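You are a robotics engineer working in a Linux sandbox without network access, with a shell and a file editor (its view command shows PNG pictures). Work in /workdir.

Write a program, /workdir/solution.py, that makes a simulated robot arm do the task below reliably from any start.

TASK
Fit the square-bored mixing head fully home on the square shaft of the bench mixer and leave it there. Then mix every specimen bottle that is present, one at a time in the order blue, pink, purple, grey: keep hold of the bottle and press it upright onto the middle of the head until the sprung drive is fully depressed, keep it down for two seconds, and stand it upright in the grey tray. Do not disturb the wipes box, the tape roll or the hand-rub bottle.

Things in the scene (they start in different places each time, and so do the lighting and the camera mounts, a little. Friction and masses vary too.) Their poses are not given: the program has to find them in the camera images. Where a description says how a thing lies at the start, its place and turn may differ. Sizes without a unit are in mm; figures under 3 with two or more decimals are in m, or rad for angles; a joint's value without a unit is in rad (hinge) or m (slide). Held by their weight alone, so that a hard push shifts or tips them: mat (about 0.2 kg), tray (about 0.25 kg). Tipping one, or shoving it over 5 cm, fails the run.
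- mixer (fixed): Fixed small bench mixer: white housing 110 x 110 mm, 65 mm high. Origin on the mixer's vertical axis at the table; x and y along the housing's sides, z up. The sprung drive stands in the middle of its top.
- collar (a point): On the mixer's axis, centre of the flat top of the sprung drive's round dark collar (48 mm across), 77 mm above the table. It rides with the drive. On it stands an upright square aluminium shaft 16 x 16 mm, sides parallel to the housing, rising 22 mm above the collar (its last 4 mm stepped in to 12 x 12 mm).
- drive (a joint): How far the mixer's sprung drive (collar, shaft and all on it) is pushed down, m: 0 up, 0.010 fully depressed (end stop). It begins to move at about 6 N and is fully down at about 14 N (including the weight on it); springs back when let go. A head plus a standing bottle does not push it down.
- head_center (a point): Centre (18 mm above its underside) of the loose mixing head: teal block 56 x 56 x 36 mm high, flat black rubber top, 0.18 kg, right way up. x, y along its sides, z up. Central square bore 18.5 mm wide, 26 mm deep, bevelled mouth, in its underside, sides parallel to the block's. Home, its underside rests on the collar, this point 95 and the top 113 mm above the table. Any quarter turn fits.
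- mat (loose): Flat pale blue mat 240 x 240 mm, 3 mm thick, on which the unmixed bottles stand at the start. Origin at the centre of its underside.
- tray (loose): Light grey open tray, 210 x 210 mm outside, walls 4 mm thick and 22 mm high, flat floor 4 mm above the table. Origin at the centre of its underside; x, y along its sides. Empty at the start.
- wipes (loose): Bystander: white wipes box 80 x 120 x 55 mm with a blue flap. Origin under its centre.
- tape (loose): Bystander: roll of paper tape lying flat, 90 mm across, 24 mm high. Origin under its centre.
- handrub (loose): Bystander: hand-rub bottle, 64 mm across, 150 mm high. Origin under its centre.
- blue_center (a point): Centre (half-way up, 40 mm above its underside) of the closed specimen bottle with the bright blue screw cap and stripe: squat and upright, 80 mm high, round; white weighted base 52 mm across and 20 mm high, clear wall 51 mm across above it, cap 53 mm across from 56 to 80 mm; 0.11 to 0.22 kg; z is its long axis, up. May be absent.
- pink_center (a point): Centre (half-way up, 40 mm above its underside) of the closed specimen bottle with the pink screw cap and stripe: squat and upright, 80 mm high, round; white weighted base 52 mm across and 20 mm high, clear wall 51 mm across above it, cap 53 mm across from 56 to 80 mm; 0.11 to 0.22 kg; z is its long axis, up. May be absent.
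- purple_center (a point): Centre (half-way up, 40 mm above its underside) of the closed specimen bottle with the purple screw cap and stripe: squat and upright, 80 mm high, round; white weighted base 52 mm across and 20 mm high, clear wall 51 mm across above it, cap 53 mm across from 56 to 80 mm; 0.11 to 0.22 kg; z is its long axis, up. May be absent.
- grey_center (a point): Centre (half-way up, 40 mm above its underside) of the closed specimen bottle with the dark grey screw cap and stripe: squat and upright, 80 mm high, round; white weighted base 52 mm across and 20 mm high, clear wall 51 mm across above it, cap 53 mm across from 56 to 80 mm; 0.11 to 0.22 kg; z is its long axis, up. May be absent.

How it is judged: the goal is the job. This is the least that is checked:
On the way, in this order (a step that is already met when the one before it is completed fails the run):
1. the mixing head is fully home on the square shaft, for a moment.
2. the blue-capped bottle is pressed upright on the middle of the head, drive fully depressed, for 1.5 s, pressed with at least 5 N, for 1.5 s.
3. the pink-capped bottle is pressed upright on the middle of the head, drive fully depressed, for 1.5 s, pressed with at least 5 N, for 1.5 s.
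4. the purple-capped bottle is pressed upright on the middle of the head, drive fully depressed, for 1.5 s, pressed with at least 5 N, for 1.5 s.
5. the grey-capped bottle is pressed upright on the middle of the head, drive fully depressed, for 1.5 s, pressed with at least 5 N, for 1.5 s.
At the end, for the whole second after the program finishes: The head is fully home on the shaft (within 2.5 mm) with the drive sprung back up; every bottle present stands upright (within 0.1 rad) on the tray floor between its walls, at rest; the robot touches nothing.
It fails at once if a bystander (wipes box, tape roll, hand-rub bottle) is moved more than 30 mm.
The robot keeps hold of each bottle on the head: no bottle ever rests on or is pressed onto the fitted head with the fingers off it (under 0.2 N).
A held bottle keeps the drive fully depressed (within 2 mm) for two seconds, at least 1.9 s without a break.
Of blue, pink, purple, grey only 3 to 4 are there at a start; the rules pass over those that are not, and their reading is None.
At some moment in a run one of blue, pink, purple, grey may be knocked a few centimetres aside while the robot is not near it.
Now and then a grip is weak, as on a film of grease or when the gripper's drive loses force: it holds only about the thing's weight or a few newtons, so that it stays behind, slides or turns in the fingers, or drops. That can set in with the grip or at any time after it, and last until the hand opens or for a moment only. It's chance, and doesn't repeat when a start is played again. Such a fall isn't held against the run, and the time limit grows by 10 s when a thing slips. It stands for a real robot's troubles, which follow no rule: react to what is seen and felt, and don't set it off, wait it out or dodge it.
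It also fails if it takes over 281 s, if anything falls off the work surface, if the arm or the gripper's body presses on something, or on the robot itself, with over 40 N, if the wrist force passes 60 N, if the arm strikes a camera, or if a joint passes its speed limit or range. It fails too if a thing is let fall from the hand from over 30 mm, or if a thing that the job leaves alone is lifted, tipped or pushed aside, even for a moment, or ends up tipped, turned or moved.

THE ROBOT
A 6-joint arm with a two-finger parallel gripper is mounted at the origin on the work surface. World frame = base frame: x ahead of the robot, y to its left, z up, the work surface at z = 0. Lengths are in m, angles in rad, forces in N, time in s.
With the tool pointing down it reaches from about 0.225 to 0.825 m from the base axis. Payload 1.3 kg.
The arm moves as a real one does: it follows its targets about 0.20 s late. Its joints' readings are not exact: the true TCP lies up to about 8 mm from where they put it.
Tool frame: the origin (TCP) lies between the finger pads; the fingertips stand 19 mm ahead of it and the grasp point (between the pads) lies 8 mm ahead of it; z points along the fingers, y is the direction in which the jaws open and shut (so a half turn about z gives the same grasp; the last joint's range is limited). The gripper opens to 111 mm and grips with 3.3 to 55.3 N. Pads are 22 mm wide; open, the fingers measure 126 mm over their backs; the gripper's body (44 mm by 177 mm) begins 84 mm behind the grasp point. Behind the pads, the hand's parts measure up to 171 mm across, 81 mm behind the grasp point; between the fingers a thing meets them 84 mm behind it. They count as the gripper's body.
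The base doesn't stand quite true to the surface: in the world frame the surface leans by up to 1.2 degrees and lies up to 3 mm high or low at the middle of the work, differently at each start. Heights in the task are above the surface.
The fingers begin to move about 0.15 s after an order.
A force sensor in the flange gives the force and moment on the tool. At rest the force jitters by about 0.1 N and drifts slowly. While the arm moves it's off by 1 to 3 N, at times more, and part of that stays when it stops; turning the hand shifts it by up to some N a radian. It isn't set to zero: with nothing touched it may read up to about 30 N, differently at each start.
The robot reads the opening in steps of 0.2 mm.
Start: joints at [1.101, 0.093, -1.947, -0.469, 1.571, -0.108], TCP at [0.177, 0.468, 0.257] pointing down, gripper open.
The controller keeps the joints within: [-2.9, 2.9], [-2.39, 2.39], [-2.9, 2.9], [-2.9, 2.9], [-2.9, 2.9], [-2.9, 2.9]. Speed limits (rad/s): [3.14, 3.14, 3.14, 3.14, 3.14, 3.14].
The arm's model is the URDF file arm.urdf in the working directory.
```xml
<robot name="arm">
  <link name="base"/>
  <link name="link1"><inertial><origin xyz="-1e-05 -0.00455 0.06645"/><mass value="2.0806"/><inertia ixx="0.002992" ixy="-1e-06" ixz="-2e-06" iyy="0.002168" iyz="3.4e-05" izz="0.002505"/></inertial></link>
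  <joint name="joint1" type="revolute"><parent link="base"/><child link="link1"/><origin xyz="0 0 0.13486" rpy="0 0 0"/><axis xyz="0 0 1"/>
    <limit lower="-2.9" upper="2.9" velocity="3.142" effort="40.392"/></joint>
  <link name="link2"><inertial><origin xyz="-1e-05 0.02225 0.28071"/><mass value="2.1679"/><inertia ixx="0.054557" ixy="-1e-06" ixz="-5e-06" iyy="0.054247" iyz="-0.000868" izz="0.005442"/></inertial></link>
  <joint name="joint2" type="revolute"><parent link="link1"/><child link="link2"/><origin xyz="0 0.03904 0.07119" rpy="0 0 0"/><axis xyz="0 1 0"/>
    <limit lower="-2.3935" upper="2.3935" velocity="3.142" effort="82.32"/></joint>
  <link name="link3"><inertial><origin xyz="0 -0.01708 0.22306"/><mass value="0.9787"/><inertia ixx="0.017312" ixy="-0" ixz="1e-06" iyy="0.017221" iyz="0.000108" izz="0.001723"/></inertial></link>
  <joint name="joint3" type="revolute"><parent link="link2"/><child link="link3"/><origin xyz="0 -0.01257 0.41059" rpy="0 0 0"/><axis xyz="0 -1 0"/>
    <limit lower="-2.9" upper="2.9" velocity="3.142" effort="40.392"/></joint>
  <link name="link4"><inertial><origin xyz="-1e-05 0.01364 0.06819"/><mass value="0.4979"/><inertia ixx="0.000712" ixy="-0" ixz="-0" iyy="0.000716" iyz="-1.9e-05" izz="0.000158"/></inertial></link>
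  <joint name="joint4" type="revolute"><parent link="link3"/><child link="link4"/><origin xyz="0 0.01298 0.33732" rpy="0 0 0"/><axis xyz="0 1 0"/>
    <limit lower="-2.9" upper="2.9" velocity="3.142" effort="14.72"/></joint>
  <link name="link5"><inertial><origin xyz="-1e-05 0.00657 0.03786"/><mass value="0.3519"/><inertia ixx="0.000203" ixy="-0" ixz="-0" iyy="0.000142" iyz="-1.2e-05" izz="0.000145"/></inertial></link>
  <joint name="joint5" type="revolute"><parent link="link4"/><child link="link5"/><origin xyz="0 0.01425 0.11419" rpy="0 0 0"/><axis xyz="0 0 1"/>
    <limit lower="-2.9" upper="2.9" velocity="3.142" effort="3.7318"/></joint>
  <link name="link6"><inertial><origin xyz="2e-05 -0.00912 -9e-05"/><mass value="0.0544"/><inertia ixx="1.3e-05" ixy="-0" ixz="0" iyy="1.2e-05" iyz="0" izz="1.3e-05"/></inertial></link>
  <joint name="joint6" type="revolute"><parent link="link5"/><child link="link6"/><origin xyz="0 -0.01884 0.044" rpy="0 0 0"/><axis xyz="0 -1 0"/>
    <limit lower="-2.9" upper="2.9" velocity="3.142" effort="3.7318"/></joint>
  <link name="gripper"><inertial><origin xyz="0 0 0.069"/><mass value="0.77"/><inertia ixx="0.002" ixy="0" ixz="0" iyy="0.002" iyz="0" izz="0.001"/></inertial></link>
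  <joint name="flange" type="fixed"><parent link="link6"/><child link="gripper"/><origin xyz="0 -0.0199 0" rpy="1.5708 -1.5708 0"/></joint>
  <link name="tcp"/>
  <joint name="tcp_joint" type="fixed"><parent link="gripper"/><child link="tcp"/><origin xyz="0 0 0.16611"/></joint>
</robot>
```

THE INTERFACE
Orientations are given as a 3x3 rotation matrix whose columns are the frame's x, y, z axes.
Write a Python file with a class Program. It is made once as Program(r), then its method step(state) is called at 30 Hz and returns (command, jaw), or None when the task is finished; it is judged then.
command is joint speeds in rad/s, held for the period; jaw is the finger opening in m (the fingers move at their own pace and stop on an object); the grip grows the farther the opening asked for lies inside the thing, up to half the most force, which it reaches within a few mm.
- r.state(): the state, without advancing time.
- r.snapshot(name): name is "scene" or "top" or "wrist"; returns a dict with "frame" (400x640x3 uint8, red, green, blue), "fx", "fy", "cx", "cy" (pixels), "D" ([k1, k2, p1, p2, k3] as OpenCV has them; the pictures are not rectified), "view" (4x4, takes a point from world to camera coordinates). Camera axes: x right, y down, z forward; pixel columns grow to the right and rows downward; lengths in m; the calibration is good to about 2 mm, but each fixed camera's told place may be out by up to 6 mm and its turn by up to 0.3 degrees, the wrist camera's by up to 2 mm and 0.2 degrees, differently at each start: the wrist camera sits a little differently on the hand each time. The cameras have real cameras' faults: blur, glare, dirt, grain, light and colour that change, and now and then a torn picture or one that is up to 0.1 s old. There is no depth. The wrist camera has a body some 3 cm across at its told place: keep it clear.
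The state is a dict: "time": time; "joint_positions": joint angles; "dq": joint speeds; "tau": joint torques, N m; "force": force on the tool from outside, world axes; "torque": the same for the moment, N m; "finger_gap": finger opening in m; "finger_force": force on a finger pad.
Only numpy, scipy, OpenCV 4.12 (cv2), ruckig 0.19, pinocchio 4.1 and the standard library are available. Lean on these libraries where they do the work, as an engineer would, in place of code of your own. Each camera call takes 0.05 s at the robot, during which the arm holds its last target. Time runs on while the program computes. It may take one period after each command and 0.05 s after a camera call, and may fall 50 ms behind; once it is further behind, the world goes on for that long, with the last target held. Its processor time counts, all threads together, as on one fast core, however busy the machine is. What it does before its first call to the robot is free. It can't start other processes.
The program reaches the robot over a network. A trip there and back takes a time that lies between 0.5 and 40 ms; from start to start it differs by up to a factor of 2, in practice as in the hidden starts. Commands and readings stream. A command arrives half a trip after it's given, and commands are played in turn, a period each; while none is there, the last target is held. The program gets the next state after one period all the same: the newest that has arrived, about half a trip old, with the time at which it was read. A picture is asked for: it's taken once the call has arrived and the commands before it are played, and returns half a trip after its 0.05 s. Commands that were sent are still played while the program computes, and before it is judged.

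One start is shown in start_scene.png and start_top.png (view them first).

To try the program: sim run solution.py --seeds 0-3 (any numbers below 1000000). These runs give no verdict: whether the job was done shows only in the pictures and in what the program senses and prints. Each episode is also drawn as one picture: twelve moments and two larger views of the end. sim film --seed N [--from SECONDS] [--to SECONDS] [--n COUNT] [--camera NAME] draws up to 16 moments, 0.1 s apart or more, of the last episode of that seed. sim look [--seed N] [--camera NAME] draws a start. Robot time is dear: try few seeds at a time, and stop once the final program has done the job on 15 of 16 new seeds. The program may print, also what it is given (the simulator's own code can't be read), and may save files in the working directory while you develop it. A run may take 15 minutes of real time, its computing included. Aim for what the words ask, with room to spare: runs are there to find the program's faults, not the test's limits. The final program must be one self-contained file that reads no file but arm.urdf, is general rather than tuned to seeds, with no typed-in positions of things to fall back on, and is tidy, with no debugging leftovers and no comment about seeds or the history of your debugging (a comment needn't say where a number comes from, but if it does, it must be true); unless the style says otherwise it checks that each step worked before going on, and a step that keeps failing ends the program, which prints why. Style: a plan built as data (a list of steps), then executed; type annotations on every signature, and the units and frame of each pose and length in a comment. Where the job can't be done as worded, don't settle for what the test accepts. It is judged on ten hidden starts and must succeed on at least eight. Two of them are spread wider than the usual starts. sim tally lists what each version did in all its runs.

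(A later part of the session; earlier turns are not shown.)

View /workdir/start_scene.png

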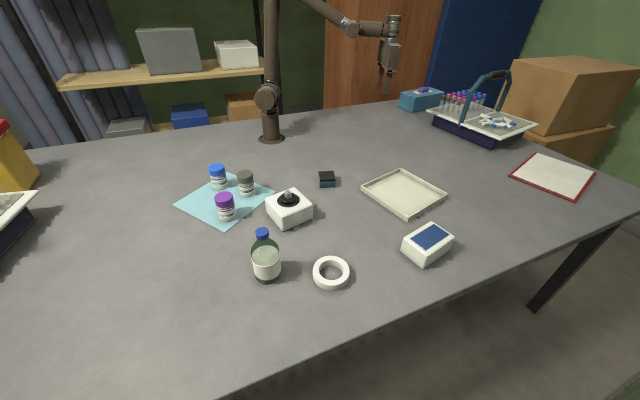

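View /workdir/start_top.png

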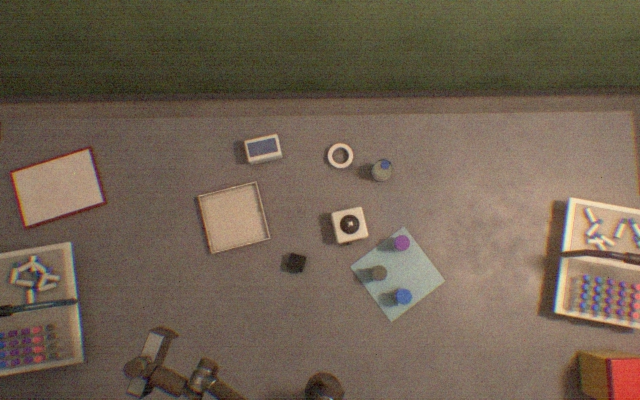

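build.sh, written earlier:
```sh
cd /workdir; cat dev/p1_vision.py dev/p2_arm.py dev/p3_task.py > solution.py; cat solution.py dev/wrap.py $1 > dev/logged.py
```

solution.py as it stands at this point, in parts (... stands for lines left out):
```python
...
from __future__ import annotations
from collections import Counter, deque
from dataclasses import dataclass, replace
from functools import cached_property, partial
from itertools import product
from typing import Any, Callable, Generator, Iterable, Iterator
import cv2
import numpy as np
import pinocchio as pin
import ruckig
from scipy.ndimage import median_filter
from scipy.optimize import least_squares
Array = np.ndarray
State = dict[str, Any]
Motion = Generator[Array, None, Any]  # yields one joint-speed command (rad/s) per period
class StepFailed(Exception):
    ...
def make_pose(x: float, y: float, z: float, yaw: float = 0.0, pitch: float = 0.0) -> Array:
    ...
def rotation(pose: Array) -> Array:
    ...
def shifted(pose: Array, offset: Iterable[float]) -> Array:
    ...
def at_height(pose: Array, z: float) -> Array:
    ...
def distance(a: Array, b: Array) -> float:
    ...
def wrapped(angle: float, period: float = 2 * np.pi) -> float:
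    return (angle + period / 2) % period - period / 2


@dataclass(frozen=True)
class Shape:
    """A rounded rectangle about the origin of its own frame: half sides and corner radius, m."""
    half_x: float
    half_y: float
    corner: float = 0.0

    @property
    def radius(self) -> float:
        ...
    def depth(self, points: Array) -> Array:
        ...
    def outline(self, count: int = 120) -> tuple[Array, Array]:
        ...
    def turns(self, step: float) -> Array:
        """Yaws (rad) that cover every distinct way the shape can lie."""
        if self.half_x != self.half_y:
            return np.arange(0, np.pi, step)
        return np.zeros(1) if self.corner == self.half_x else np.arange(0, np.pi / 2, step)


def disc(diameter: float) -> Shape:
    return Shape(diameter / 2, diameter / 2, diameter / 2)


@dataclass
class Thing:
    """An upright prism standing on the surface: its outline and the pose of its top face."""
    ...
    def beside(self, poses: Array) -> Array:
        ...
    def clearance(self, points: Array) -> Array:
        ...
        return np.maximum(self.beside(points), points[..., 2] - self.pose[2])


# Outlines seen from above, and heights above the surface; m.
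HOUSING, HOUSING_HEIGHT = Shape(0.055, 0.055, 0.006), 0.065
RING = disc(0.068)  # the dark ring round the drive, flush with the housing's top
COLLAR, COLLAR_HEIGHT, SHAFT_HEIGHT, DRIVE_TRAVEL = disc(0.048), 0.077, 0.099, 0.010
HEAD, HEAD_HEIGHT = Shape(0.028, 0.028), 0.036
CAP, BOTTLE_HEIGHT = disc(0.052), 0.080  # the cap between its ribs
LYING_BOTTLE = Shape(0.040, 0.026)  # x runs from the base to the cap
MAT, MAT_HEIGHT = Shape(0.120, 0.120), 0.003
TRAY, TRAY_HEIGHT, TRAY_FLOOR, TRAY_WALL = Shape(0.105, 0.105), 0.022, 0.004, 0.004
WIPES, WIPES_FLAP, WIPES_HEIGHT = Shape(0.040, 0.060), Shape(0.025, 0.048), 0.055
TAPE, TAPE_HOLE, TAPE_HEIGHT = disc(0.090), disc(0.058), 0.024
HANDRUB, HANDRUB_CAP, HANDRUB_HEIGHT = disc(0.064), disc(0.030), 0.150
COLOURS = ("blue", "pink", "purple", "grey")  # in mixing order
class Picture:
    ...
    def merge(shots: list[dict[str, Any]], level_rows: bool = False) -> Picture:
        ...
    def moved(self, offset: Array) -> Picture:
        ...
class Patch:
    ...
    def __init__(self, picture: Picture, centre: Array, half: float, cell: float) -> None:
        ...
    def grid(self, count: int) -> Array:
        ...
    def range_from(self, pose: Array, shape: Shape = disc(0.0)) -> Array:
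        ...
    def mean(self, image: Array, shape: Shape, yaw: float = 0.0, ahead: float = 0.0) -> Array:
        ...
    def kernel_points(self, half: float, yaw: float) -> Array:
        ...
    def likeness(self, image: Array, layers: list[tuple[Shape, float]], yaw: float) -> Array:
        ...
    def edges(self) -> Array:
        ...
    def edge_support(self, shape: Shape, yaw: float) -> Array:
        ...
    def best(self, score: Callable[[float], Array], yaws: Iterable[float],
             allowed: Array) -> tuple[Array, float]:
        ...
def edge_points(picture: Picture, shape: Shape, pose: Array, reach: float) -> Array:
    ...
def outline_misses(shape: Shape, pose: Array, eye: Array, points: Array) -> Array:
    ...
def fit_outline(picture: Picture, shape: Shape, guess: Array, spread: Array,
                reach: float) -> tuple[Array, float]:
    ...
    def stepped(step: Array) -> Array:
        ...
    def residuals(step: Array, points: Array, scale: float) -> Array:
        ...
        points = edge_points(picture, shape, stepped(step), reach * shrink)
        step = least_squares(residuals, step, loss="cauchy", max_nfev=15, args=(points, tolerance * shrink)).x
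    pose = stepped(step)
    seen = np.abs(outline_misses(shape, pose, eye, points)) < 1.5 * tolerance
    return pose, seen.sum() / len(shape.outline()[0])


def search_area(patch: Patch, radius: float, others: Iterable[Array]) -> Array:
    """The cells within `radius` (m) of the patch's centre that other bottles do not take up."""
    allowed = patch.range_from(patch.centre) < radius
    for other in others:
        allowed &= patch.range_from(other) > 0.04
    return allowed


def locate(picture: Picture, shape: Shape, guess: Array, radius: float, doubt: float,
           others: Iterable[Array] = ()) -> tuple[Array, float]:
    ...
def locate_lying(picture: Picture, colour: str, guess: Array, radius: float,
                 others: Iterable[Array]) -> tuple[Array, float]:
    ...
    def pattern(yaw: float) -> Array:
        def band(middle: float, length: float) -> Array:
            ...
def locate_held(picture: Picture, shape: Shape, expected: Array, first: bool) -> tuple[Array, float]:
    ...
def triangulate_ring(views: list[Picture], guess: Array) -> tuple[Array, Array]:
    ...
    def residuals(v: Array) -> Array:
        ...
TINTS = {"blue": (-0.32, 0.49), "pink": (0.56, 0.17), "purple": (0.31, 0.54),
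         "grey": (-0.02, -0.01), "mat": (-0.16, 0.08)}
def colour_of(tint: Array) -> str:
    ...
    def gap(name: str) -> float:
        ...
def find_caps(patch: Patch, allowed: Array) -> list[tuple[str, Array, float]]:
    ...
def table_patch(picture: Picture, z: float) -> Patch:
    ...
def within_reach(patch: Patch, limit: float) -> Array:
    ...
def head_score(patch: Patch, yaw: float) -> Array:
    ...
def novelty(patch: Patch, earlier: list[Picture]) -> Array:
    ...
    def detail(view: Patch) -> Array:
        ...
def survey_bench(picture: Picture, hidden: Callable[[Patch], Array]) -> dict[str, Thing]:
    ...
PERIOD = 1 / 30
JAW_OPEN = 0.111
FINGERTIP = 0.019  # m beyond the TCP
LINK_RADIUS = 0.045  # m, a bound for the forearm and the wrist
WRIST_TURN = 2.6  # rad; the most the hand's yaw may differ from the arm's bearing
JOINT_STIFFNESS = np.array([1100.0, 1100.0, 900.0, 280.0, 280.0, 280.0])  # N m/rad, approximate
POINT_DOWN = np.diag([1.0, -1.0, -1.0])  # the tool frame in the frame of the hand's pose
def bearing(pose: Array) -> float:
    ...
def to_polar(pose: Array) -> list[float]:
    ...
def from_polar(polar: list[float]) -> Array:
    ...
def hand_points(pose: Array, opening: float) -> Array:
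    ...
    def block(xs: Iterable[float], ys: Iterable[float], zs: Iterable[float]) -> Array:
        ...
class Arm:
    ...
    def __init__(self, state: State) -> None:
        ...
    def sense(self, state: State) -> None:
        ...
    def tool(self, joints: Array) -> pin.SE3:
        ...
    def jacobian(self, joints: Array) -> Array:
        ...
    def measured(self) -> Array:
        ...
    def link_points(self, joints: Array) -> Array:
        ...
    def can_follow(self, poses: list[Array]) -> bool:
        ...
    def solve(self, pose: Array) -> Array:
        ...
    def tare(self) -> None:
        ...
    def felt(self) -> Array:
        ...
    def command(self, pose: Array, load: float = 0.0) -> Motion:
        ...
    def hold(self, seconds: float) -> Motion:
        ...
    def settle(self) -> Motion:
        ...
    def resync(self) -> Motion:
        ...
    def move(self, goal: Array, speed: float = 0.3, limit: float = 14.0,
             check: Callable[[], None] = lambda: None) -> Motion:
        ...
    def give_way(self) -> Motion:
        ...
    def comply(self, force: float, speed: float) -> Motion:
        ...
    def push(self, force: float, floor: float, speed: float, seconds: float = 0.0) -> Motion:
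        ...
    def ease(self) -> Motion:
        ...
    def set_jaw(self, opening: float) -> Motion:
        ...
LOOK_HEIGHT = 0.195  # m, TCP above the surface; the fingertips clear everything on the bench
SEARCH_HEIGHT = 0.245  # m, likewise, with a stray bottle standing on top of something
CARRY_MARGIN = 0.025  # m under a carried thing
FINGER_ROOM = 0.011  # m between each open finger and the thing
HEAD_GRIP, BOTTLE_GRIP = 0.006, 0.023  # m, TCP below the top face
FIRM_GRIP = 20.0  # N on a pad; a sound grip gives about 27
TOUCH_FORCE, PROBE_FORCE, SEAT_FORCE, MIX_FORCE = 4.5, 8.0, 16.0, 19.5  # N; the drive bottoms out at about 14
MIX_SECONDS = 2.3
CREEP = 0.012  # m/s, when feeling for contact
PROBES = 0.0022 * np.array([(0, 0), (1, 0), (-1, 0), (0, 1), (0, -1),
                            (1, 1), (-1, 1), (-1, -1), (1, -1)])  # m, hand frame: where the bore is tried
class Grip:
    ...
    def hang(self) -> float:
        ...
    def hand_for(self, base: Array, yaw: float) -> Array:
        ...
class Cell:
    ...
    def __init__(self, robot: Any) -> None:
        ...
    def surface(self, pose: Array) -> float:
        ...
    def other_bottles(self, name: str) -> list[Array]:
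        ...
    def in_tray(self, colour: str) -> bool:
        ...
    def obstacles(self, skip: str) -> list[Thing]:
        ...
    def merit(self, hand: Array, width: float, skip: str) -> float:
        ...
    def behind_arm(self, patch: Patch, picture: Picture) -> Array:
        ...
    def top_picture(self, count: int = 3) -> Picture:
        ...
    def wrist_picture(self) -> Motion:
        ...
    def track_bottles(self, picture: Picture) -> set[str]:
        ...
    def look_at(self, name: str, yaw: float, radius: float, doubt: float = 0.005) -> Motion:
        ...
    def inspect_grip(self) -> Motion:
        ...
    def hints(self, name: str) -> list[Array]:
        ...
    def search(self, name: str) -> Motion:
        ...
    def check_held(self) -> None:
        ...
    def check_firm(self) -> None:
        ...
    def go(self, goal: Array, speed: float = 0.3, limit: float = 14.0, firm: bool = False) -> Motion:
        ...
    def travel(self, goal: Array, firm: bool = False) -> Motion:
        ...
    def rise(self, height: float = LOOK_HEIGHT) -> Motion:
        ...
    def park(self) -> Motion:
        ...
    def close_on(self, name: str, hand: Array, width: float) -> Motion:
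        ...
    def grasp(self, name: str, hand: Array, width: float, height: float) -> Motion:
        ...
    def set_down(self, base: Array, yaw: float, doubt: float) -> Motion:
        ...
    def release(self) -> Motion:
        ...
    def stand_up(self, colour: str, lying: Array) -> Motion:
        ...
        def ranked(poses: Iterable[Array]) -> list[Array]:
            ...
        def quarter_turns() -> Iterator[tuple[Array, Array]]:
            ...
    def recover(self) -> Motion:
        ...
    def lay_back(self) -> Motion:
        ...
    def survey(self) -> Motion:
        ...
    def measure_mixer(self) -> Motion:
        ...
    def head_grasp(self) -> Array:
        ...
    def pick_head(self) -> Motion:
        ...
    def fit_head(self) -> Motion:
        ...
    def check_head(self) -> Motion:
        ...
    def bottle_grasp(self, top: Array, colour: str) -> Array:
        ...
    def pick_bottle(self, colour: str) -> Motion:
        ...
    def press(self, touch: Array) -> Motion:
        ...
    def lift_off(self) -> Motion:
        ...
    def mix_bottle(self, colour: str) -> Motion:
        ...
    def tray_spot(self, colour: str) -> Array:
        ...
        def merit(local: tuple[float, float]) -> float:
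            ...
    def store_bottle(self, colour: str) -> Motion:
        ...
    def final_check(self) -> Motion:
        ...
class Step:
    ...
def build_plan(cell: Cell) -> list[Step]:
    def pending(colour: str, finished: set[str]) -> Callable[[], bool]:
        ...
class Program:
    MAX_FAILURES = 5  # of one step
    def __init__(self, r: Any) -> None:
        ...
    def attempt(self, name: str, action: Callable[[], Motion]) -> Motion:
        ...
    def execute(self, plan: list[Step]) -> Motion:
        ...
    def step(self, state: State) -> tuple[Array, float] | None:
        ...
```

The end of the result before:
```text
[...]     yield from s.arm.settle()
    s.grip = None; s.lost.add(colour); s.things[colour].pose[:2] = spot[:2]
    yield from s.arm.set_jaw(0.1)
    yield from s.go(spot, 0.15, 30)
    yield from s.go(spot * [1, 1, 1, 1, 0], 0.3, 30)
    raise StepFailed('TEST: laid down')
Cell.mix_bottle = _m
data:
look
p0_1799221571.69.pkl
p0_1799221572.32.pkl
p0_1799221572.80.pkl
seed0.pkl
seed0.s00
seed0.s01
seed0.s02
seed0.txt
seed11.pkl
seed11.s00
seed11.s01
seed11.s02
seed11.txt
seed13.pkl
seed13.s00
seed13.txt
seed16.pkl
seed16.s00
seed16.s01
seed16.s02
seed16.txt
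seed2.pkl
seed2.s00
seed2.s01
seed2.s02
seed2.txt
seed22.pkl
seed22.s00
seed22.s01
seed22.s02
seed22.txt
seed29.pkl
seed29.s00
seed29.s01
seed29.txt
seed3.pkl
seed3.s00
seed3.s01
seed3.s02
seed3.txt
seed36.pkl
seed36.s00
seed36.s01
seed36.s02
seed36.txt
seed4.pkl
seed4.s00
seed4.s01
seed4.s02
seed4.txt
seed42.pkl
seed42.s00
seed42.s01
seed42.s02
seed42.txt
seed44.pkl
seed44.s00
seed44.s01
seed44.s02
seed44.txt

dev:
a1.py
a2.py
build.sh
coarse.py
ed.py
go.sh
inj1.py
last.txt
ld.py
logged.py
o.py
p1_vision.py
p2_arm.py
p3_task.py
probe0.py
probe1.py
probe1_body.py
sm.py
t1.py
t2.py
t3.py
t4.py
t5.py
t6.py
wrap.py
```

```bash
cd /workdir && cat > dev/t7.py <<'E'
exec(open('dev/ld.py').read())
ims=locs(29,60,200)
print(len(ims)); sheet(ims[:12],3)
E
python3 dev/t7.py; cat data/seed29.txt | cut -c1-220 | tail -70
```

View /workdir/m.png

```text
11
  16.8     locate 0.028 guess [0.6038 0.0986 0.045  0.42  ] -> [0.6045 0.1014 0.0444 1.9405] 0.99
  16.8 grasp head [0.6045 0.1014 0.0384 6.6529 0.    ] 0.056 0.036
  22.3     locate_held 0.028 guess [0.604  0.1027 0.0444 0.3687] -> [0.6061 0.1035 0.0442 0.3687] 0.7
  22.3 inspect_grip [-0.1772 -0.      6.191 ] seen [2.084  0.     6.0101] ret 0.0 gap 0.0559 f 27.5
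  23.8     locate_held 0.028 guess [0.606  0.1024 0.059  0.37  ] -> [0.606  0.1024 0.0588 0.37  ] 0.65
  23.8 inspect_grip [-0.1772 -0.      6.191 ] seen [2.084  0.     6.0101] ret 0.0 gap 0.0559 f 27.5
  23.8 fit_head
  27.4     locate_held 0.028 guess [ 0.5366 -0.0203  0.1558  0.5821] -> [ 0.5366 -0.0203  0.1568  0.5821] 0.57
  27.4 inspect_grip [-0.1772 -0.      6.191 ] seen [2.084  0.     6.0101] ret 0.0 gap 0.0559 f 27.5
  30.9 push False [8.     0.1229 0.012  0.2   ] at [ 0.5326 -0.0197  0.1225  0.5853  0.0065] felt [0.8 0.3 1. ]
  34.0 push True [16.      0.0969  0.012   0.3   ] at [ 0.5351 -0.0211  0.1071  0.5834  0.0002] felt [-3.2  1.  15.6]
  36.1 ease at [ 0.5335 -0.0212  0.117   0.5826  0.0077] felt [3.8 0.8 4.3]
  36.5     locate_held 0.028 guess [ 0.5353 -0.0199  0.1233  0.5816] -> [ 0.5353 -0.0199  0.1241  0.5816] 0.62
  36.5 inspect_grip [-0.1772 -0.      6.191 ] seen [2.084  0.     6.0101] ret 0.0 gap 0.0559 f 27.5
  36.5 release
  38.6 check_head
  39.3     locate 0.028 guess [ 0.5337 -0.0217  0.1235  0.581 ] -> [ 0.5338 -0.0222  0.1189  2.14  ] 0.8
  39.3 pick_bottle blue
  42.9     locate 0.026 guess [0.482 0.405 0.092 0.   ] -> [0.4853 0.4127 0.0873 0.    ] 0.85
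  42.9 grasp blue [0.4853 0.4127 0.0643 0.7048 0.    ] 0.052 0.08
  47.7     locate_held 0.026 guess [0.485  0.4131 0.0873 0.7043] -> [0.4828 0.4112 0.0814 0.7043] 0.76
  47.7 inspect_grip [ 0.0556 -0.     23.0889] seen [-2.8807 -0.     17.1405] ret 0.0 gap 0.0524 f 27.6
  49.1     locate_held 0.026 guess [0.483  0.4105 0.096  0.7042] -> [0.483  0.4105 0.0961 0.7042] 0.69
  49.1 inspect_grip [ 0.0556 -0.     23.0889] seen [-2.8807 -0.     17.1405] ret 0.0 gap 0.0524 f 27.6
  49.1 mix_bottle blue
  52.9     locate_held 0.026 guess [ 0.5319 -0.0211  0.2211 -0.0397] -> [ 0.5319 -0.0211  0.2216 -0.0397] 0.64
  52.9 inspect_grip [ 0.0556 -0.     23.0889] seen [-2.8807 -0.     17.1405] ret 0.0 gap 0.0524 f 27.6
  54.9 push True [4.5   0.151 0.012] at [ 0.5352 -0.0217  0.1821 -0.0405 -0.0023] felt [-2.   0.9  3.9]
  58.6 push True [19.5    0.151  0.012  2.3  ] at [ 0.5351 -0.0218  0.1723 -0.0403 -0.0049] felt [-3.8  0.6 19.8]
  58.6 lift_off
  59.0     locate_held 0.026 guess [ 0.5325 -0.0217  0.1895 -0.0403] -> [ 0.5325 -0.0217  0.1898 -0.0403] 0.65
  59.0 inspect_grip [ 0.0556 -0.     23.0889] seen [-2.8807 -0.     17.1405] ret 0.0 gap 0.0524 f 27.6
  60.8     locate_held 0.026 guess [ 0.5319 -0.0218  0.214  -0.0407] -> [ 0.5319 -0.0218  0.2146 -0.0407] 0.71
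  60.8 inspect_grip [ 0.0556 -0.     23.0889] seen [-2.8807 -0.     17.1405] ret 0.0 gap 0.0524 f 27.6
  60.8 store_bottle blue
  60.8 set_down [ 0.4277 -0.446   0.013   1.47    0.    ] -0.8063316059985159 0.016
  65.8     locate_held 0.026 guess [ 0.4255 -0.444   0.1032 -0.8068] -> [ 0.4255 -0.444   0.1031 -0.8068] 0.7
  65.8 inspect_grip [ 0.0556 -0.     23.0889] seen [-2.8807 -0.     17.1405] ret 0.0 gap 0.0524 f 27.6
  66.7 push True [4.5   0.049 0.012] at [ 0.428  -0.4467  0.0826 -0.8067 -0.0031] felt [-0.2 -0.5  3.9]
  66.7 release
  69.2     locate 0.026 guess [ 0.4283 -0.447   0.1056 -0.8067] -> [ 0.4267 -0.4461  0.1023 -0.8067] 0.92
  69.2 pick_bottle pink
  73.4 recover
  73.4 pick_bottle pink
  74.8     locate 0.026 guess [0.374 0.348 0.092 0.   ] -> [0.377  0.3585 0.095  0.    ] 0.65
  74.8 grasp pink [0.377  0.3585 0.072  1.6604 0.    ] 0.052 0.08
  79.6     locate_held 0.026 guess [0.3767 0.3576 0.0951 1.6598] -> [0.3763 0.3617 0.0961 1.6598] 0.56
  79.6 inspect_grip [-0.9804 -0.     23.2284] seen [ 3.0942 -0.     24.2086] ret 0.0 gap 0.0526 f 27.6
  80.9     locate_held 0.026 guess [0.3768 0.3609 0.1108 1.6597] -> [0.3768 0.3608 0.0694 1.6597] 0.49
  80.9 inspect_grip [ -0.9804   0.     -18.1855] seen [  3.0878  -0.     -17.2053] ret -0.04141381035431943 gap 0.0526 f 27.6
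  80.9 recover
  80.9 set_down [0.377  0.3585 0.015  0.     0.    ] 1.6603785615499094 0.008
  82.3     locate_held 0.026 guess [0.3764 0.3623 0.1035 1.6602] -> [0.3764 0.3623 0.1045 1.6602] 0.48
  82.3 inspect_grip [ -0.9804   0.     -18.1855] seen [  3.0878  -0.     -17.2053] ret 0.0 gap 0.0526 f 27.6
  84.5 push False [4.5    0.1002 0.012 ] at [0.3766 0.3592 0.0999 1.6601 0.0006] felt [-0.7 -0.7  0.2]
  85.0     locate_held 0.026 guess [0.3761 0.3621 0.0815 1.6601] -> [0.3761 0.3621 0.0831 1.6601] 0.55
  85.0 inspect_grip [ -0.9804   0.     -18.1855] seen [  3.0878  -0.     -17.2053] ret 0.0 gap 0.0526 f 27.6
  85.0 release
  87.1 pick_bottle pink
  88.2     locate 0.026 guess [0.3765 0.3581 0.0806 1.6601] -> [0.3794 0.3464 0.0828 1.6601] 0.84
  88.2 grasp pink [0.3794 0.3464 0.0598 1.64   0.    ] 0.052 0.08
  91.0 recover
  92.0 pick_bottle pink
  93.4     locate 0.026 guess [0.3794 0.3464 0.0828 1.6601] -> [0.3795 0.3461 0.0825 1.6601] 0.86
  93.4 grasp pink [0.3795 0.3461 0.0595 1.6394 0.    ] 0.052 0.08
  96.0 recover
  97.0 pick_bottle pink
  98.4     locate 0.026 guess [0.3795 0.3461 0.0825 1.6601] -> [0.3794 0.3463 0.0828 1.6601] 0.88
  98.4 grasp pink [0.3794 0.3463 0.0598 1.6399 0.    ] 0.052 0.08
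 101.0 recover
```

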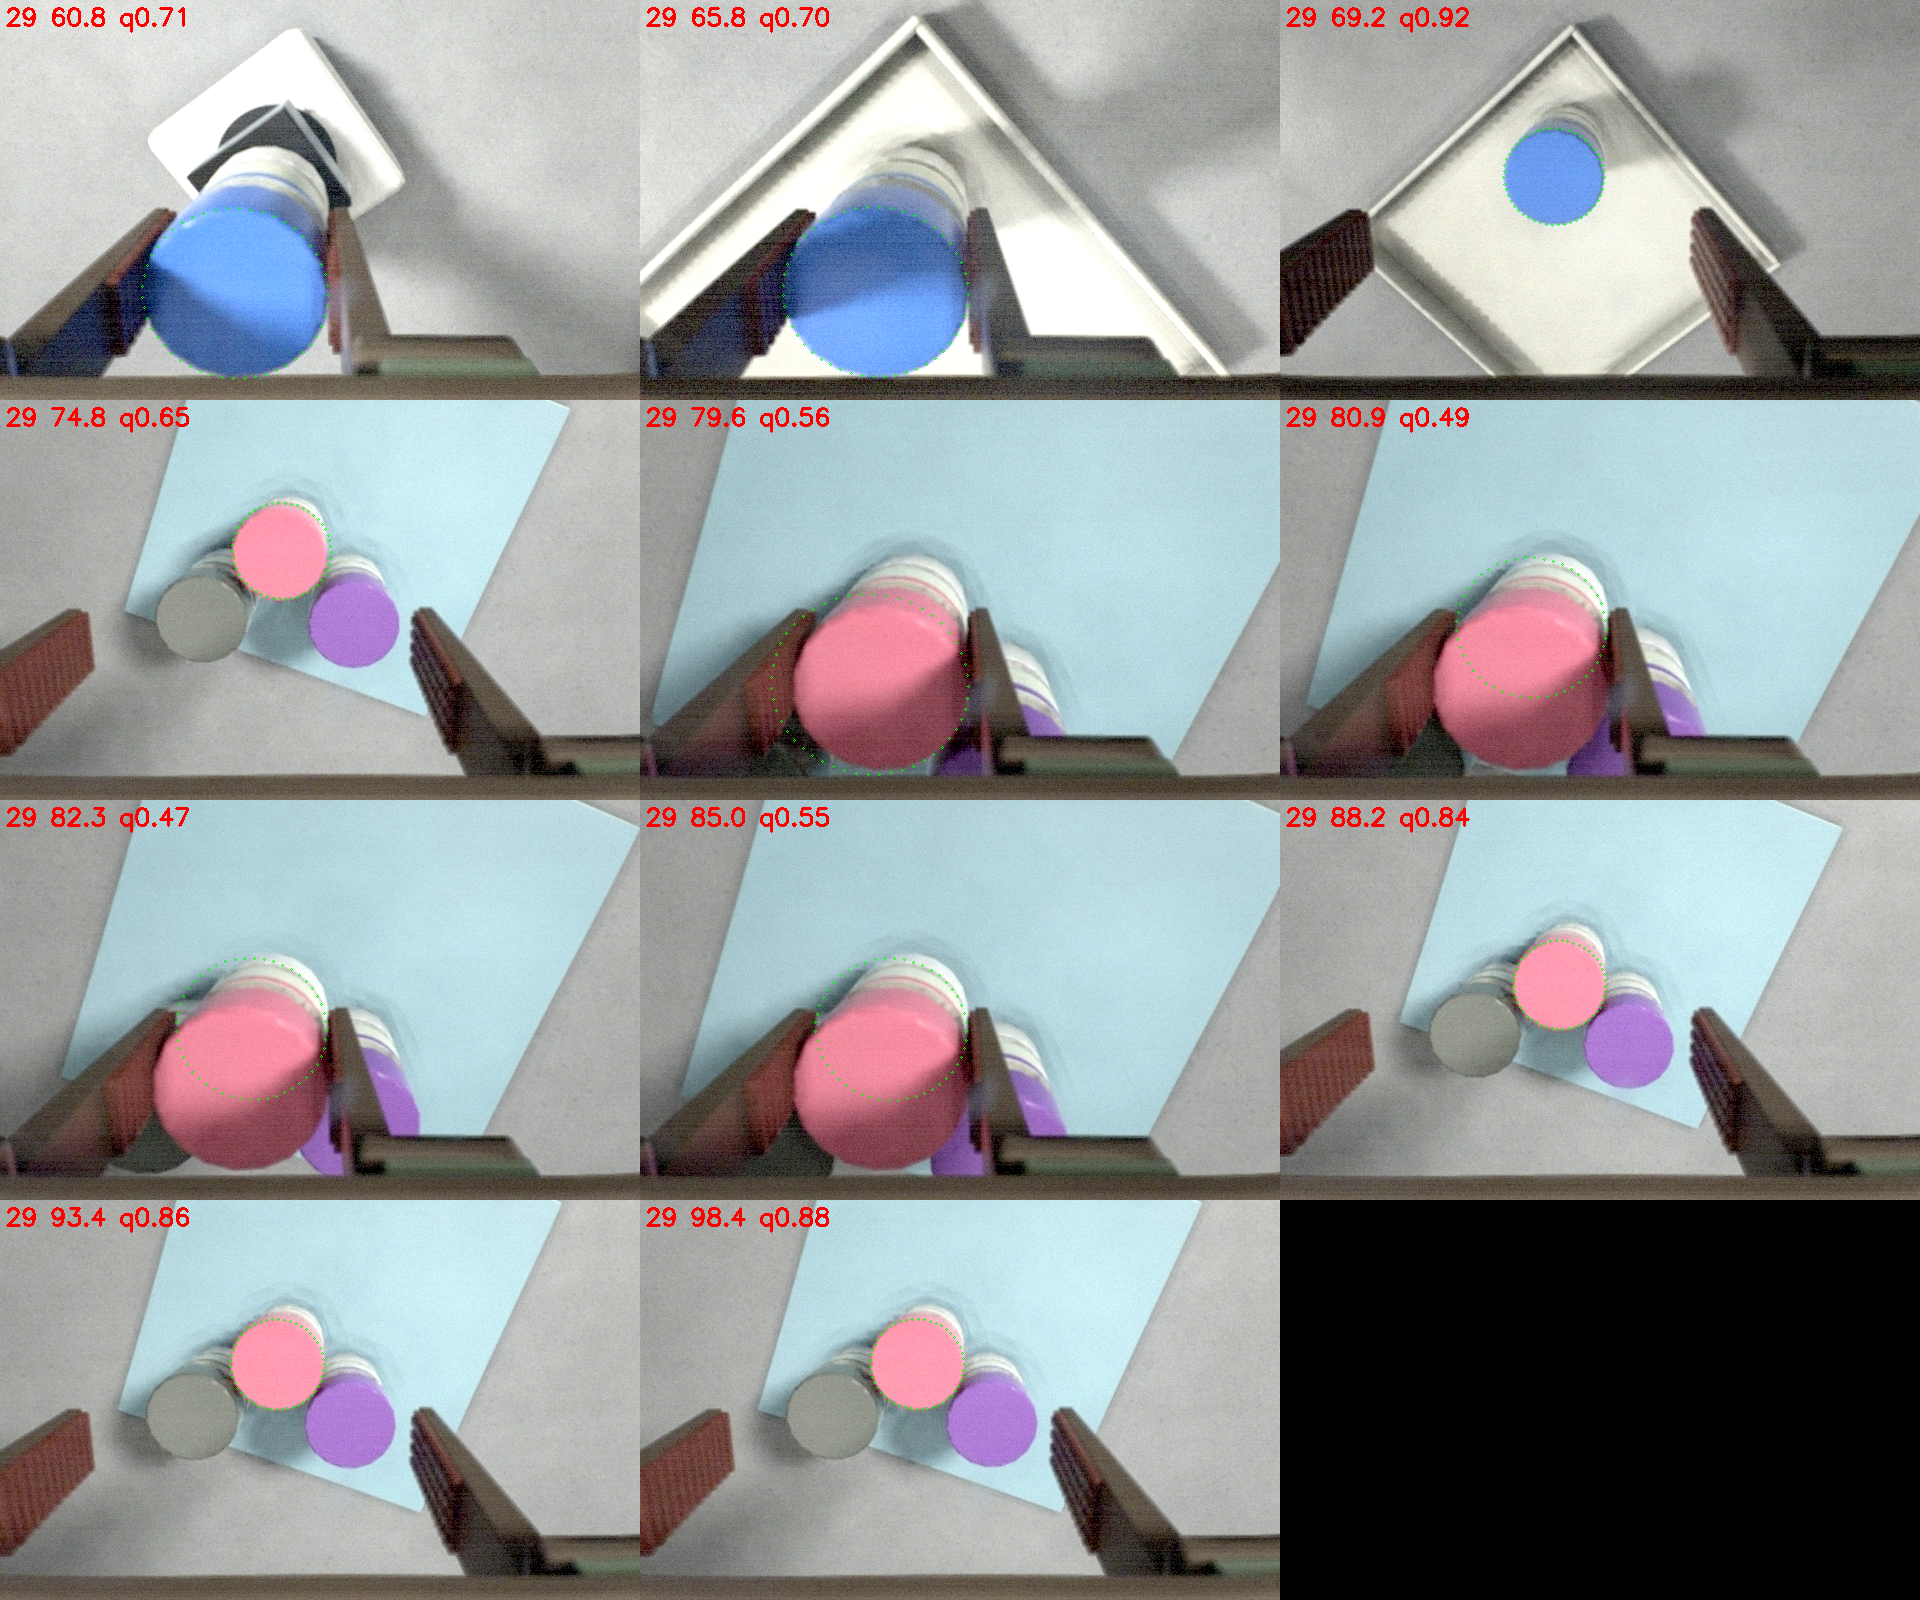

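```bash
cd /workdir && cat > dev/e1.py <<'E'
exec(open('dev/ed.py').read())
sub(V,'''    corner: float = 0.0

''','''    corner: float = 0.0
    rims: tuple[float, ...] = ()  # m below the face, where the thing's side shows an edge

''')
sub(V,'''def disc(diameter: float) -> Shape:
    return Shape(diameter / 2, diameter / 2, diameter / 2)''','''def disc(diameter: float, rims: tuple[float, ...] = ()) -> Shape:
    return Shape(diameter / 2, diameter / 2, diameter / 2, rims)''')
sub(V,'HEAD, HEAD_HEIGHT = Shape(0.028, 0.028), 0.036','HEAD, HEAD_HEIGHT = Shape(0.028, 0.028, rims=(0.036,)), 0.036')
sub(V,'CAP, BOTTLE_HEIGHT = disc(0.052), 0.080','CAP, BOTTLE_HEIGHT = disc(0.052, rims=(0.024, 0.080)), 0.080')
sub(V,'''def search_area(''','''def match_solid(picture: Picture, shape: Shape, guess: Array, offsets: Array) -> tuple[Array, Array]:
    """Poses at offsets (m, the guess's frame), and how well each one's outline and side rims lie on edges."""
    patch = Patch(picture, guess, shape.radius + 0.035, 0.0008)
    eye = (picture.frame[:3, 3] - guess[:3]) @ rotation(guess)
    points, normals = shape.outline(60)
    facing = np.sum(normals * (eye[:2] - points), axis=1) > 0
    model = np.vstack([np.c_[points, np.zeros(len(points)), normals]]
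                      + [np.c_[points, np.full(len(points), -rim), normals][facing] for rim in shape.rims])
    rays = offsets[:, None] + model[:, :3] - eye
    cells = (eye[:2] - rays[..., :2] * eye[2] / rays[..., 2:]) / patch.cell + patch.count
    edges = cv2.remap(patch.edges, cells[..., ::-1].astype(np.float32), None, cv2.INTER_LINEAR)
    direction = 2 * np.arctan2(model[:, 4], model[:, 3])
    support = np.mean(edges[..., 0] * np.cos(direction) + edges[..., 1] * np.sin(direction), axis=1)
    return guess + np.c_[offsets @ rotation(guess).T, np.zeros((len(offsets), 2))], support


def search_area(''')
E
python3 dev/e1.py; sh dev/build.sh; cat > dev/t8.py <<'E'
exec(open('dev/ld.py').read())
import time
for seed in map(int,sys.argv[1:]):
    L=load(seed); E=[e for e in open(f'data/seed{seed}.txt').read().splitlines() if e.split()[1].startswith('locate')]
    print('==',seed); prev=None
    for e,(t,n,frame,sh,g,(p,q)) in zip(E,L['loc']):
        if 'held' not in e: prev=None; continue
        v=replace(Picture.merge([s[2] for s in L['shots'][n-3:n]]),frame=frame)
        S=CAP if sh[2] else HEAD
        st=min(L['states'],key=lambda s:abs(s[0]['time']-t)); hand=st[5]
        first=prev is None
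        t0=time.time()
        if first:
            off=np.array(list(product(np.arange(-.006,.0061,.001),(-.0007,0,.0007),np.arange(-.016,.0161,.001)))); G=g
        else:
            off=np.array(list(product((-.001,0,.001),(0,),np.arange(-.044,.028,.001)))); G=shifted(hand,prev)
        P,s=match_solid(v,S,G,off); i=s.argmax(); far=np.abs(off[:,2]-off[i,2])>.007
        o=(P[i][:3]-hand[:3])@rotation(hand)
        print(f"{t:6.1f} {'cap ' if sh[2] else 'head'} {'F' if first else ' '} d",(off[i]*1e3).round(1),'now',(o*1e3).round(1),f"s {s[i]:.2f} rival {s[far].max():.2f} | old z {1e3*(p[2]-hand[2]):.1f} f {st[0]['finger_force']:.0f} {time.time()-t0:.3f}")
        if first or abs(off[i,2])>.004: prev=o
E
python3 dev/t8.py 29 36 22; python3 -c "
exec(open('dev/ld.py').read()); trace(29,89.5,91.5,2)"
```

```text
== 29
  22.3 head F d [-1.  0. -5.] now [-1.2 -0.   1.2] s 0.76 rival 0.56 | old z 6.0 f 27 0.013
  23.8 head   d [-1.  0. -1.] now [-2.2 -0.   0.2] s 0.75 rival 0.40 | old z 5.8 f 27 0.006
  27.4 head   d [0. 0. 0.] now [-1.2 -0.   1.2] s 0.81 rival 0.48 | old z 7.0 f 27 0.006
  36.5 head   d [-1.  0. -1.] now [-2.2 -0.   0.2] s 0.77 rival 0.48 | old z 6.8 f 27 0.006
  47.7 cap  F d [-4.   0.7 -8. ] now [-3.9  0.7 15.1] s 0.80 rival 0.66 | old z 17.1 f 28 0.009
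  49.1 cap    d [ 0.  0. -1.] now [-3.9  0.7 14.1] s 0.80 rival 0.56 | old z 17.2 f 28 0.005
  52.9 cap    d [ 0.  0. -1.] now [-3.9  0.7 14.1] s 0.70 rival 0.52 | old z 17.6 f 28 0.005
  59.0 cap    d [0. 0. 0.] now [-3.9  0.7 15.1] s 0.68 rival 0.45 | old z 17.4 f 28 0.005
  60.8 cap    d [0. 0. 0.] now [-3.9  0.7 15.1] s 0.67 rival 0.46 | old z 17.8 f 28 0.005
  65.8 cap    d [0. 0. 0.] now [-3.9  0.7 15.1] s 0.44 rival 0.23 | old z 17.0 f 28 0.005
  79.6 cap  F d [ -6.    0.7 -16. ] now [-7.   0.7  7.2] s 0.57 rival 0.42 | old z 24.2 f 28 0.010
  80.9 cap    d [0. 0. 0.] now [-7.   0.7  7.2] s 0.54 rival 0.39 | old z -17.2 f 28 0.005
  82.3 cap    d [-1.  0. -1.] now [-8.   0.7  6.2] s 0.56 rival 0.37 | old z -16.1 f 28 0.005
  85.0 cap    d [-1.  0. -1.] now [-8.   0.7  6.2] s 0.55 rival 0.40 | old z -15.6 f 28 0.005
== 36
  21.9 head F d [-2.  0. -3.] now [-2.3  0.   3.2] s 0.92 rival 0.73 | old z 4.1 f 28 0.011
  23.4 head   d [0. 0. 0.] now [-2.3  0.   3.2] s 0.93 rival 0.61 | old z 4.2 f 28 0.007
  27.0 head   d [0. 0. 0.] now [-2.3  0.   3.2] s 0.88 rival 0.60 | old z 4.6 f 28 0.006
  35.0 head   d [0. 0. 0.] now [-2.3  0.   3.2] s 0.87 rival 0.61 | old z 4.7 f 28 0.006
  44.9 cap  F d [-3.  0. -4.] now [-3.  -0.  19.1] s 0.65 rival 0.60 | old z 20.6 f 28 0.010
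  46.3 cap    d [0. 0. 0.] now [-3.  -0.  19.1] s 0.65 rival 0.52 | old z 20.5 f 28 0.005
  49.5 cap    d [0. 0. 0.] now [-3.  -0.  19.1] s 0.79 rival 0.67 | old z 21.2 f 28 0.005
  56.2 cap    d [0. 0. 0.] now [-3.  -0.  19.1] s 0.78 rival 0.66 | old z 21.3 f 28 0.005
  58.1 cap    d [0. 0. 0.] now [-3.  -0.  19.1] s 0.80 rival 0.66 | old z 21.2 f 28 0.005
  63.4 cap    d [0. 0. 0.] now [-3.  -0.  19.1] s 0.51 rival 0.43 | old z 20.3 f 28 0.005
  76.2 cap  F d [-4.  0. -8.] now [-4.   0.  15.1] s 0.67 rival 0.62 | old z 20.0 f 28 0.010
  77.5 cap    d [1. 0. 1.] now [-3.   0.  16.1] s 0.67 rival 0.56 | old z 20.2 f 28 0.005
  80.7 cap    d [1. 0. 0.] now [-3.   0.  15.1] s 0.76 rival 0.69 | old z 18.2 f 28 0.005
  87.6 cap    d [1. 0. 3.] now [-3.   0.  18.1] s 0.71 rival 0.64 | old z 20.6 f 28 0.005
  89.4 cap    d [1. 0. 4.] now [-3.   0.  19.1] s 0.74 rival 0.62 | old z 21.4 f 28 0.005
  93.9 cap    d [-1.  0. -5.] now [-4.   0.  14.1] s 0.54 rival 0.51 | old z 20.2 f 28 0.005
 106.7 cap  F d [-3.  0. -3.] now [-3.  -0.  20.1] s 0.67 rival 0.61 | old z 23.1 f 28 0.010
 108.1 cap    d [1. 0. 2.] now [-2.  -0.  22.1] s 0.68 rival 0.62 | old z 23.1 f 28 0.005
 111.6 cap    d [1. 0. 1.] now [-2.   0.  21.1] s 0.79 rival 0.72 | old z 23.4 f 28 0.005
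 118.7 cap    d [1. 0. 1.] now [-2.  -0.  21.1] s 0.77 rival 0.70 | old z 23.3 f 28 0.005
 120.5 cap    d [1. 0. 1.] now [-2.  -0.  21.1] s 0.78 rival 0.72 | old z 23.4 f 28 0.005
 125.5 cap    d [1. 0. 2.] now [-2.  -0.  22.1] s 0.55 rival 0.45 | old z 23.1 f 28 0.005
 139.0 cap  F d [-4.  0. -6.] now [-4.   0.  17.1] s 0.62 rival 0.60 | old z 20.0 f 28 0.010
 140.4 cap    d [0. 0. 0.] now [-4.   0.  17.1] s 0.62 rival 0.50 | old z 20.1 f 28 0.005
 143.8 cap    d [1. 0. 1.] now [-3.   0.  18.1] s 0.72 rival 0.64 | old z -2.8 f 28 0.005
 152.6 cap    d [0. 0. 0.] now [-4.   0.  17.1] s 0.69 rival 0.64 | old z -2.7 f 28 0.005
 154.4 cap    d [1. 0. 1.] now [-3.   0.  18.1] s 0.73 rival 0.65 | old z -2.6 f 28 0.006
 159.4 cap    d [-1.  0. -5.] now [-5.   0.  12.1] s 0.45 rival 0.45 | old z 13.4 f 28 0.005
== 22
  22.3 head F d [-2.  0. -4.] now [-2.7 -0.   2.2] s 0.87 rival 0.69 | old z 3.6 f 28 0.010
  23.8 head   d [0. 0. 0.] now [-2.7 -0.   2.2] s 0.88 rival 0.62 | old z 3.7 f 28 0.006
  27.6 head   d [1. 0. 1.] now [-1.7 -0.   3.2] s 0.78 rival 0.54 | old z 4.1 f 28 0.006
  35.4 head   d [1. 0. 1.] now [-1.7 -0.   3.2] s 0.74 rival 0.54 | old z 3.5 f 28 0.006
  46.0 cap  F d [-3.   0.7 -4. ] now [-3.   0.7 19.1] s 0.59 rival 0.53 | old z 23.7 f 28 0.010
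  47.4 cap    d [1. 0. 2.] now [-2.   0.7 21.1] s 0.55 rival 0.44 | old z 23.7 f 28 0.005
  51.4 cap    d [1. 0. 2.] now [-2.   0.7 21.1] s 0.75 rival 0.72 | old z 24.8 f 28 0.005
  58.3 cap    d [1. 0. 2.] now [-2.   0.7 21.1] s 0.74 rival 0.74 | old z 24.8 f 28 0.005
  60.2 cap    d [1. 0. 2.] now [-2.   0.7 21.1] s 0.75 rival 0.74 | old z 25.0 f 28 0.005
  64.9 cap    d [1. 0. 1.] now [-2.   0.7 20.1] s 0.71 rival 0.60 | old z 23.8 f 28 0.005
  78.4 cap  F d [-2.   0.7 -1. ] now [-1.9  0.7 22.1] s 0.64 rival 0.57 | old z 24.4 f 28 0.010
  79.7 cap    d [1. 0. 1.] now [-0.9  0.7 23.1] s 0.60 rival 0.47 | old z 24.5 f 28 0.005
  83.7 cap    d [1. 0. 1.] now [-0.9  0.7 23.1] s 0.72 rival 0.71 | old z 24.9 f 28 0.005
  90.7 cap    d [ 0.  0. -1.] now [-1.9  0.7 21.1] s 0.71 rival 0.63 | old z 24.9 f 28 0.005
  92.5 cap    d [ 0.  0. -1.] now [-1.9  0.7 21.1] s 0.72 rival 0.64 | old z 24.8 f 28 0.005
  97.0 cap    d [1. 0. 1.] now [-0.9  0.7 23.1] s 0.58 rival 0.48 | old z 24.4 f 28 0.005
 109.7 cap  F d [-2.   0.7 -1. ] now [-1.9  0.7 22.1] s 0.68 rival 0.58 | old z 24.1 f 28 0.010
 111.5 cap    d [ 0.  0. -1.] now [-1.9  0.7 21.1] s 0.68 rival 0.57 | old z 24.0 f 29 0.005
 120.6 cap  F d [-2.   0.7 -1. ] now [-1.9  0.7 22.2] s 0.68 rival 0.59 | old z 23.9 f 28 0.010
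 121.9 cap    d [ 0.  0. -1.] now [-1.9  0.7 21.2] s 0.66 rival 0.52 | old z 23.8 f 28 0.005
 125.4 cap    d [0. 0. 0.] now [-1.9  0.7 22.2] s 0.70 rival 0.62 | old z 24.4 f 28 0.005
 132.5 cap    d [0. 0. 0.] now [-1.9  0.7 22.2] s 0.71 rival 0.64 | old z 24.7 f 28 0.005
 134.3 cap    d [ 0.  0. -1.] now [-1.9  0.7 21.2] s 0.71 rival 0.61 | old z 24.6 f 28 0.005
 139.2 cap    d [ 0.  0. -1.] now [-1.9  0.7 21.2] s 0.72 rival 0.59 | old z 24.2 f 28 0.006
 152.9 cap  F d [-2.   0.7 -2. ] now [-1.9  0.7 21.1] s 0.58 rival 0.51 | old z 23.7 f 28 0.010
 154.7 cap    d [ 1.  0. -2.] now [-0.9  0.7 19.1] s 0.58 rival 0.44 | old z 20.3 f 28 0.005
 163.5 cap  F d [-3.   0.7 -4. ] now [-2.9  0.7 19.1] s 0.54 rival 0.50 | old z 21.8 f 28 0.010
 164.8 cap    d [0. 0. 0.] now [-2.9  0.7 19.1] s 0.53 rival 0.43 | old z 21.5 f 28 0.007
 169.1 cap    d [0. 0. 0.] now [-2.9  0.7 19.1] s 0.65 rival 0.59 | old z 8.3 f 28 0.005
 177.1 cap    d [-1.  0. -5.] now [-3.9  0.7 14.1] s 0.67 rival 0.64 | old z 12.8 f 28 0.005
 179.0 cap    d [-1.  0. -2.] now [-4.9  0.7 12.1] s 0.69 rival 0.65 | old z 13.6 f 28 0.005
 183.6 cap    d [1. 0. 5.] now [-2.9  0.7 19.1] s 0.55 rival 0.48 | old z 21.8 f 28 0.005
89.5 [379.4 346.4 117.8] [379.9 346.6 132.6] -0.000 -0.001 [-0.4 -0.6  3. ] 74.0 0.0
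89.6 [379.4 346.4 116.1] [379.7 346.4 128.5] -0.000 -0.001 [-1.  -0.2  2.8] 74.0 0.0
89.7 [379.4 346.4 115.8] [379.5 346.2 124.2] -0.000 0.000 [-0.9 -0.6  2.1] 74.0 0.0
89.7 [379.4 346.4 115.8] [379.3 346.1 120.6] -0.000 0.001 [-1.  -0.4  3. ] 74.0 0.0
89.8 [379.4 346.4 115.8] [379.3 346.1 118.2] -0.001 0.001 [-0.8 -0.9  2.5] 74.0 0.0
89.9 [379.4 346.4 115.8] [379.4 346.1 117. ] -0.001 0.001 [-0.7 -1.3  3. ] 74.0 0.0
89.9 [379.4 346.4 115.8] [379.4 346.2 116.4] -0.001 0.000 [-0.8 -0.7  2.9] 74.0 0.0
90.0 [379.4 346.4 115.8] [379.5 346.2 116.1] -0.000 0.000 [-1.  -0.3  3.1] 74.0 0.0
90.1 [379.4 346.4 115.8] [379.5 346.2 115.9] -0.000 0.000 [-1.  -0.2  3.4] 74.0 0.0
90.1 [379.4 346.4 115.7] [379.5 346.2 115.8] -0.001 0.000 [-0.7 -0.2  3.6] 74.0 0.0
90.2 [379.4 346.4 115.1] [379.5 346.2 115.7] -0.001 0.000 [-0.6 -0.2  3.5] 74.0 0.0
90.3 [379.4 346.4 113.1] [379.5 346.2 115.7] -0.000 0.000 [-0.5 -0.4  3.5] 74.0 0.0
90.3 [379.4 346.4 110.4] [379.5 346.2 115.6] -0.000 -0.000 [-0.7 -0.7  3.8] 74.0 0.0
90.4 [379.4 346.4 107.8] [379.6 346.3 114.9] -0.000 -0.000 [-0.6 -1.3  3.2] 74.0 0.0
90.5 [379.4 346.4 105.1] [379.5 346.3 113.3] -0.000 -0.000 [-0.6 -0.8  3.4] 74.0 0.0
90.5 [379.4 346.4 102.4] [379.5 346.2 111.2] -0.000 0.000 [-0.4 -0.7  3.6] 74.0 0.0
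90.6 [379.4 346.4  99.8] [379.4 346.2 108.8] -0.000 0.000 [-1.2 -1.   3.4] 74.0 0.0
90.7 [379.4 346.4  97.1] [379.4 346.2 106.3] -0.001 0.000 [-1.3 -1.1  2.6] 74.0 0.0
90.7 [379.4 346.4  94.4] [379.4 346.2 103.7] -0.001 0.000 [-0.2 -1.   2.6] 74.0 0.0
90.8 [379.4 346.4  91.8] [379.7 346.4 101.5] 0.000 -0.001 [-0.8 -0.9  4.5] 74.0 2.0
90.9 [379.4 346.4  89.1] [381.  347.8 101. ] 0.001 -0.004 [-2.4 -0.1  8. ] 74.0 3.4
90.9 [380.8 348.   97. ] [381.9 350.1 100.8] 0.001 -0.012 [-1.3 -0.2 12.1] 74.0 5.6
91.0 [381.4 348.8 101. ] [382.4 352.8 100.6] -0.008 -0.024 [-1.5 -0.6 15.7] 74.0 7.1
91.1 [381.4 348.8 101.6] [382.4 352.9 100.5] -0.008 -0.024 [-1.5 -0.3 16.7] 74.0 6.9
91.1 [381.4 348.8 104. ] [382.5 352.9 100.5] -0.008 -0.022 [-2.1 -0.  15.9] 74.0 6.7
91.2 [381.4 348.8 109.3] [382.2 352.2 100.5] 0.003 -0.017 [-1.3  0.2 14.6] 74.0 5.9
91.3 [381.4 348.8 117.6] [382.  350.6 100.7] 0.005 -0.008 [-1.1  0.  12.7] 74.0 4.9
91.3 [381.4 348.8 128.7] [380.7 348.9 101. ] 0.004 0.000 [-0.2 -0.1  8.6] 74.0 2.8
91.4 [381.4 348.8 141.5] [379.  346.8 102.2] 0.002 0.006 [ 0.7 -0.7  3.8] 74.0 0.3
91.5 [381.4 348.8 154.9] [377.8 344.4 106.2] -0.000 0.011 [-0.6 -1.   1.3] 74.0 0.0
```

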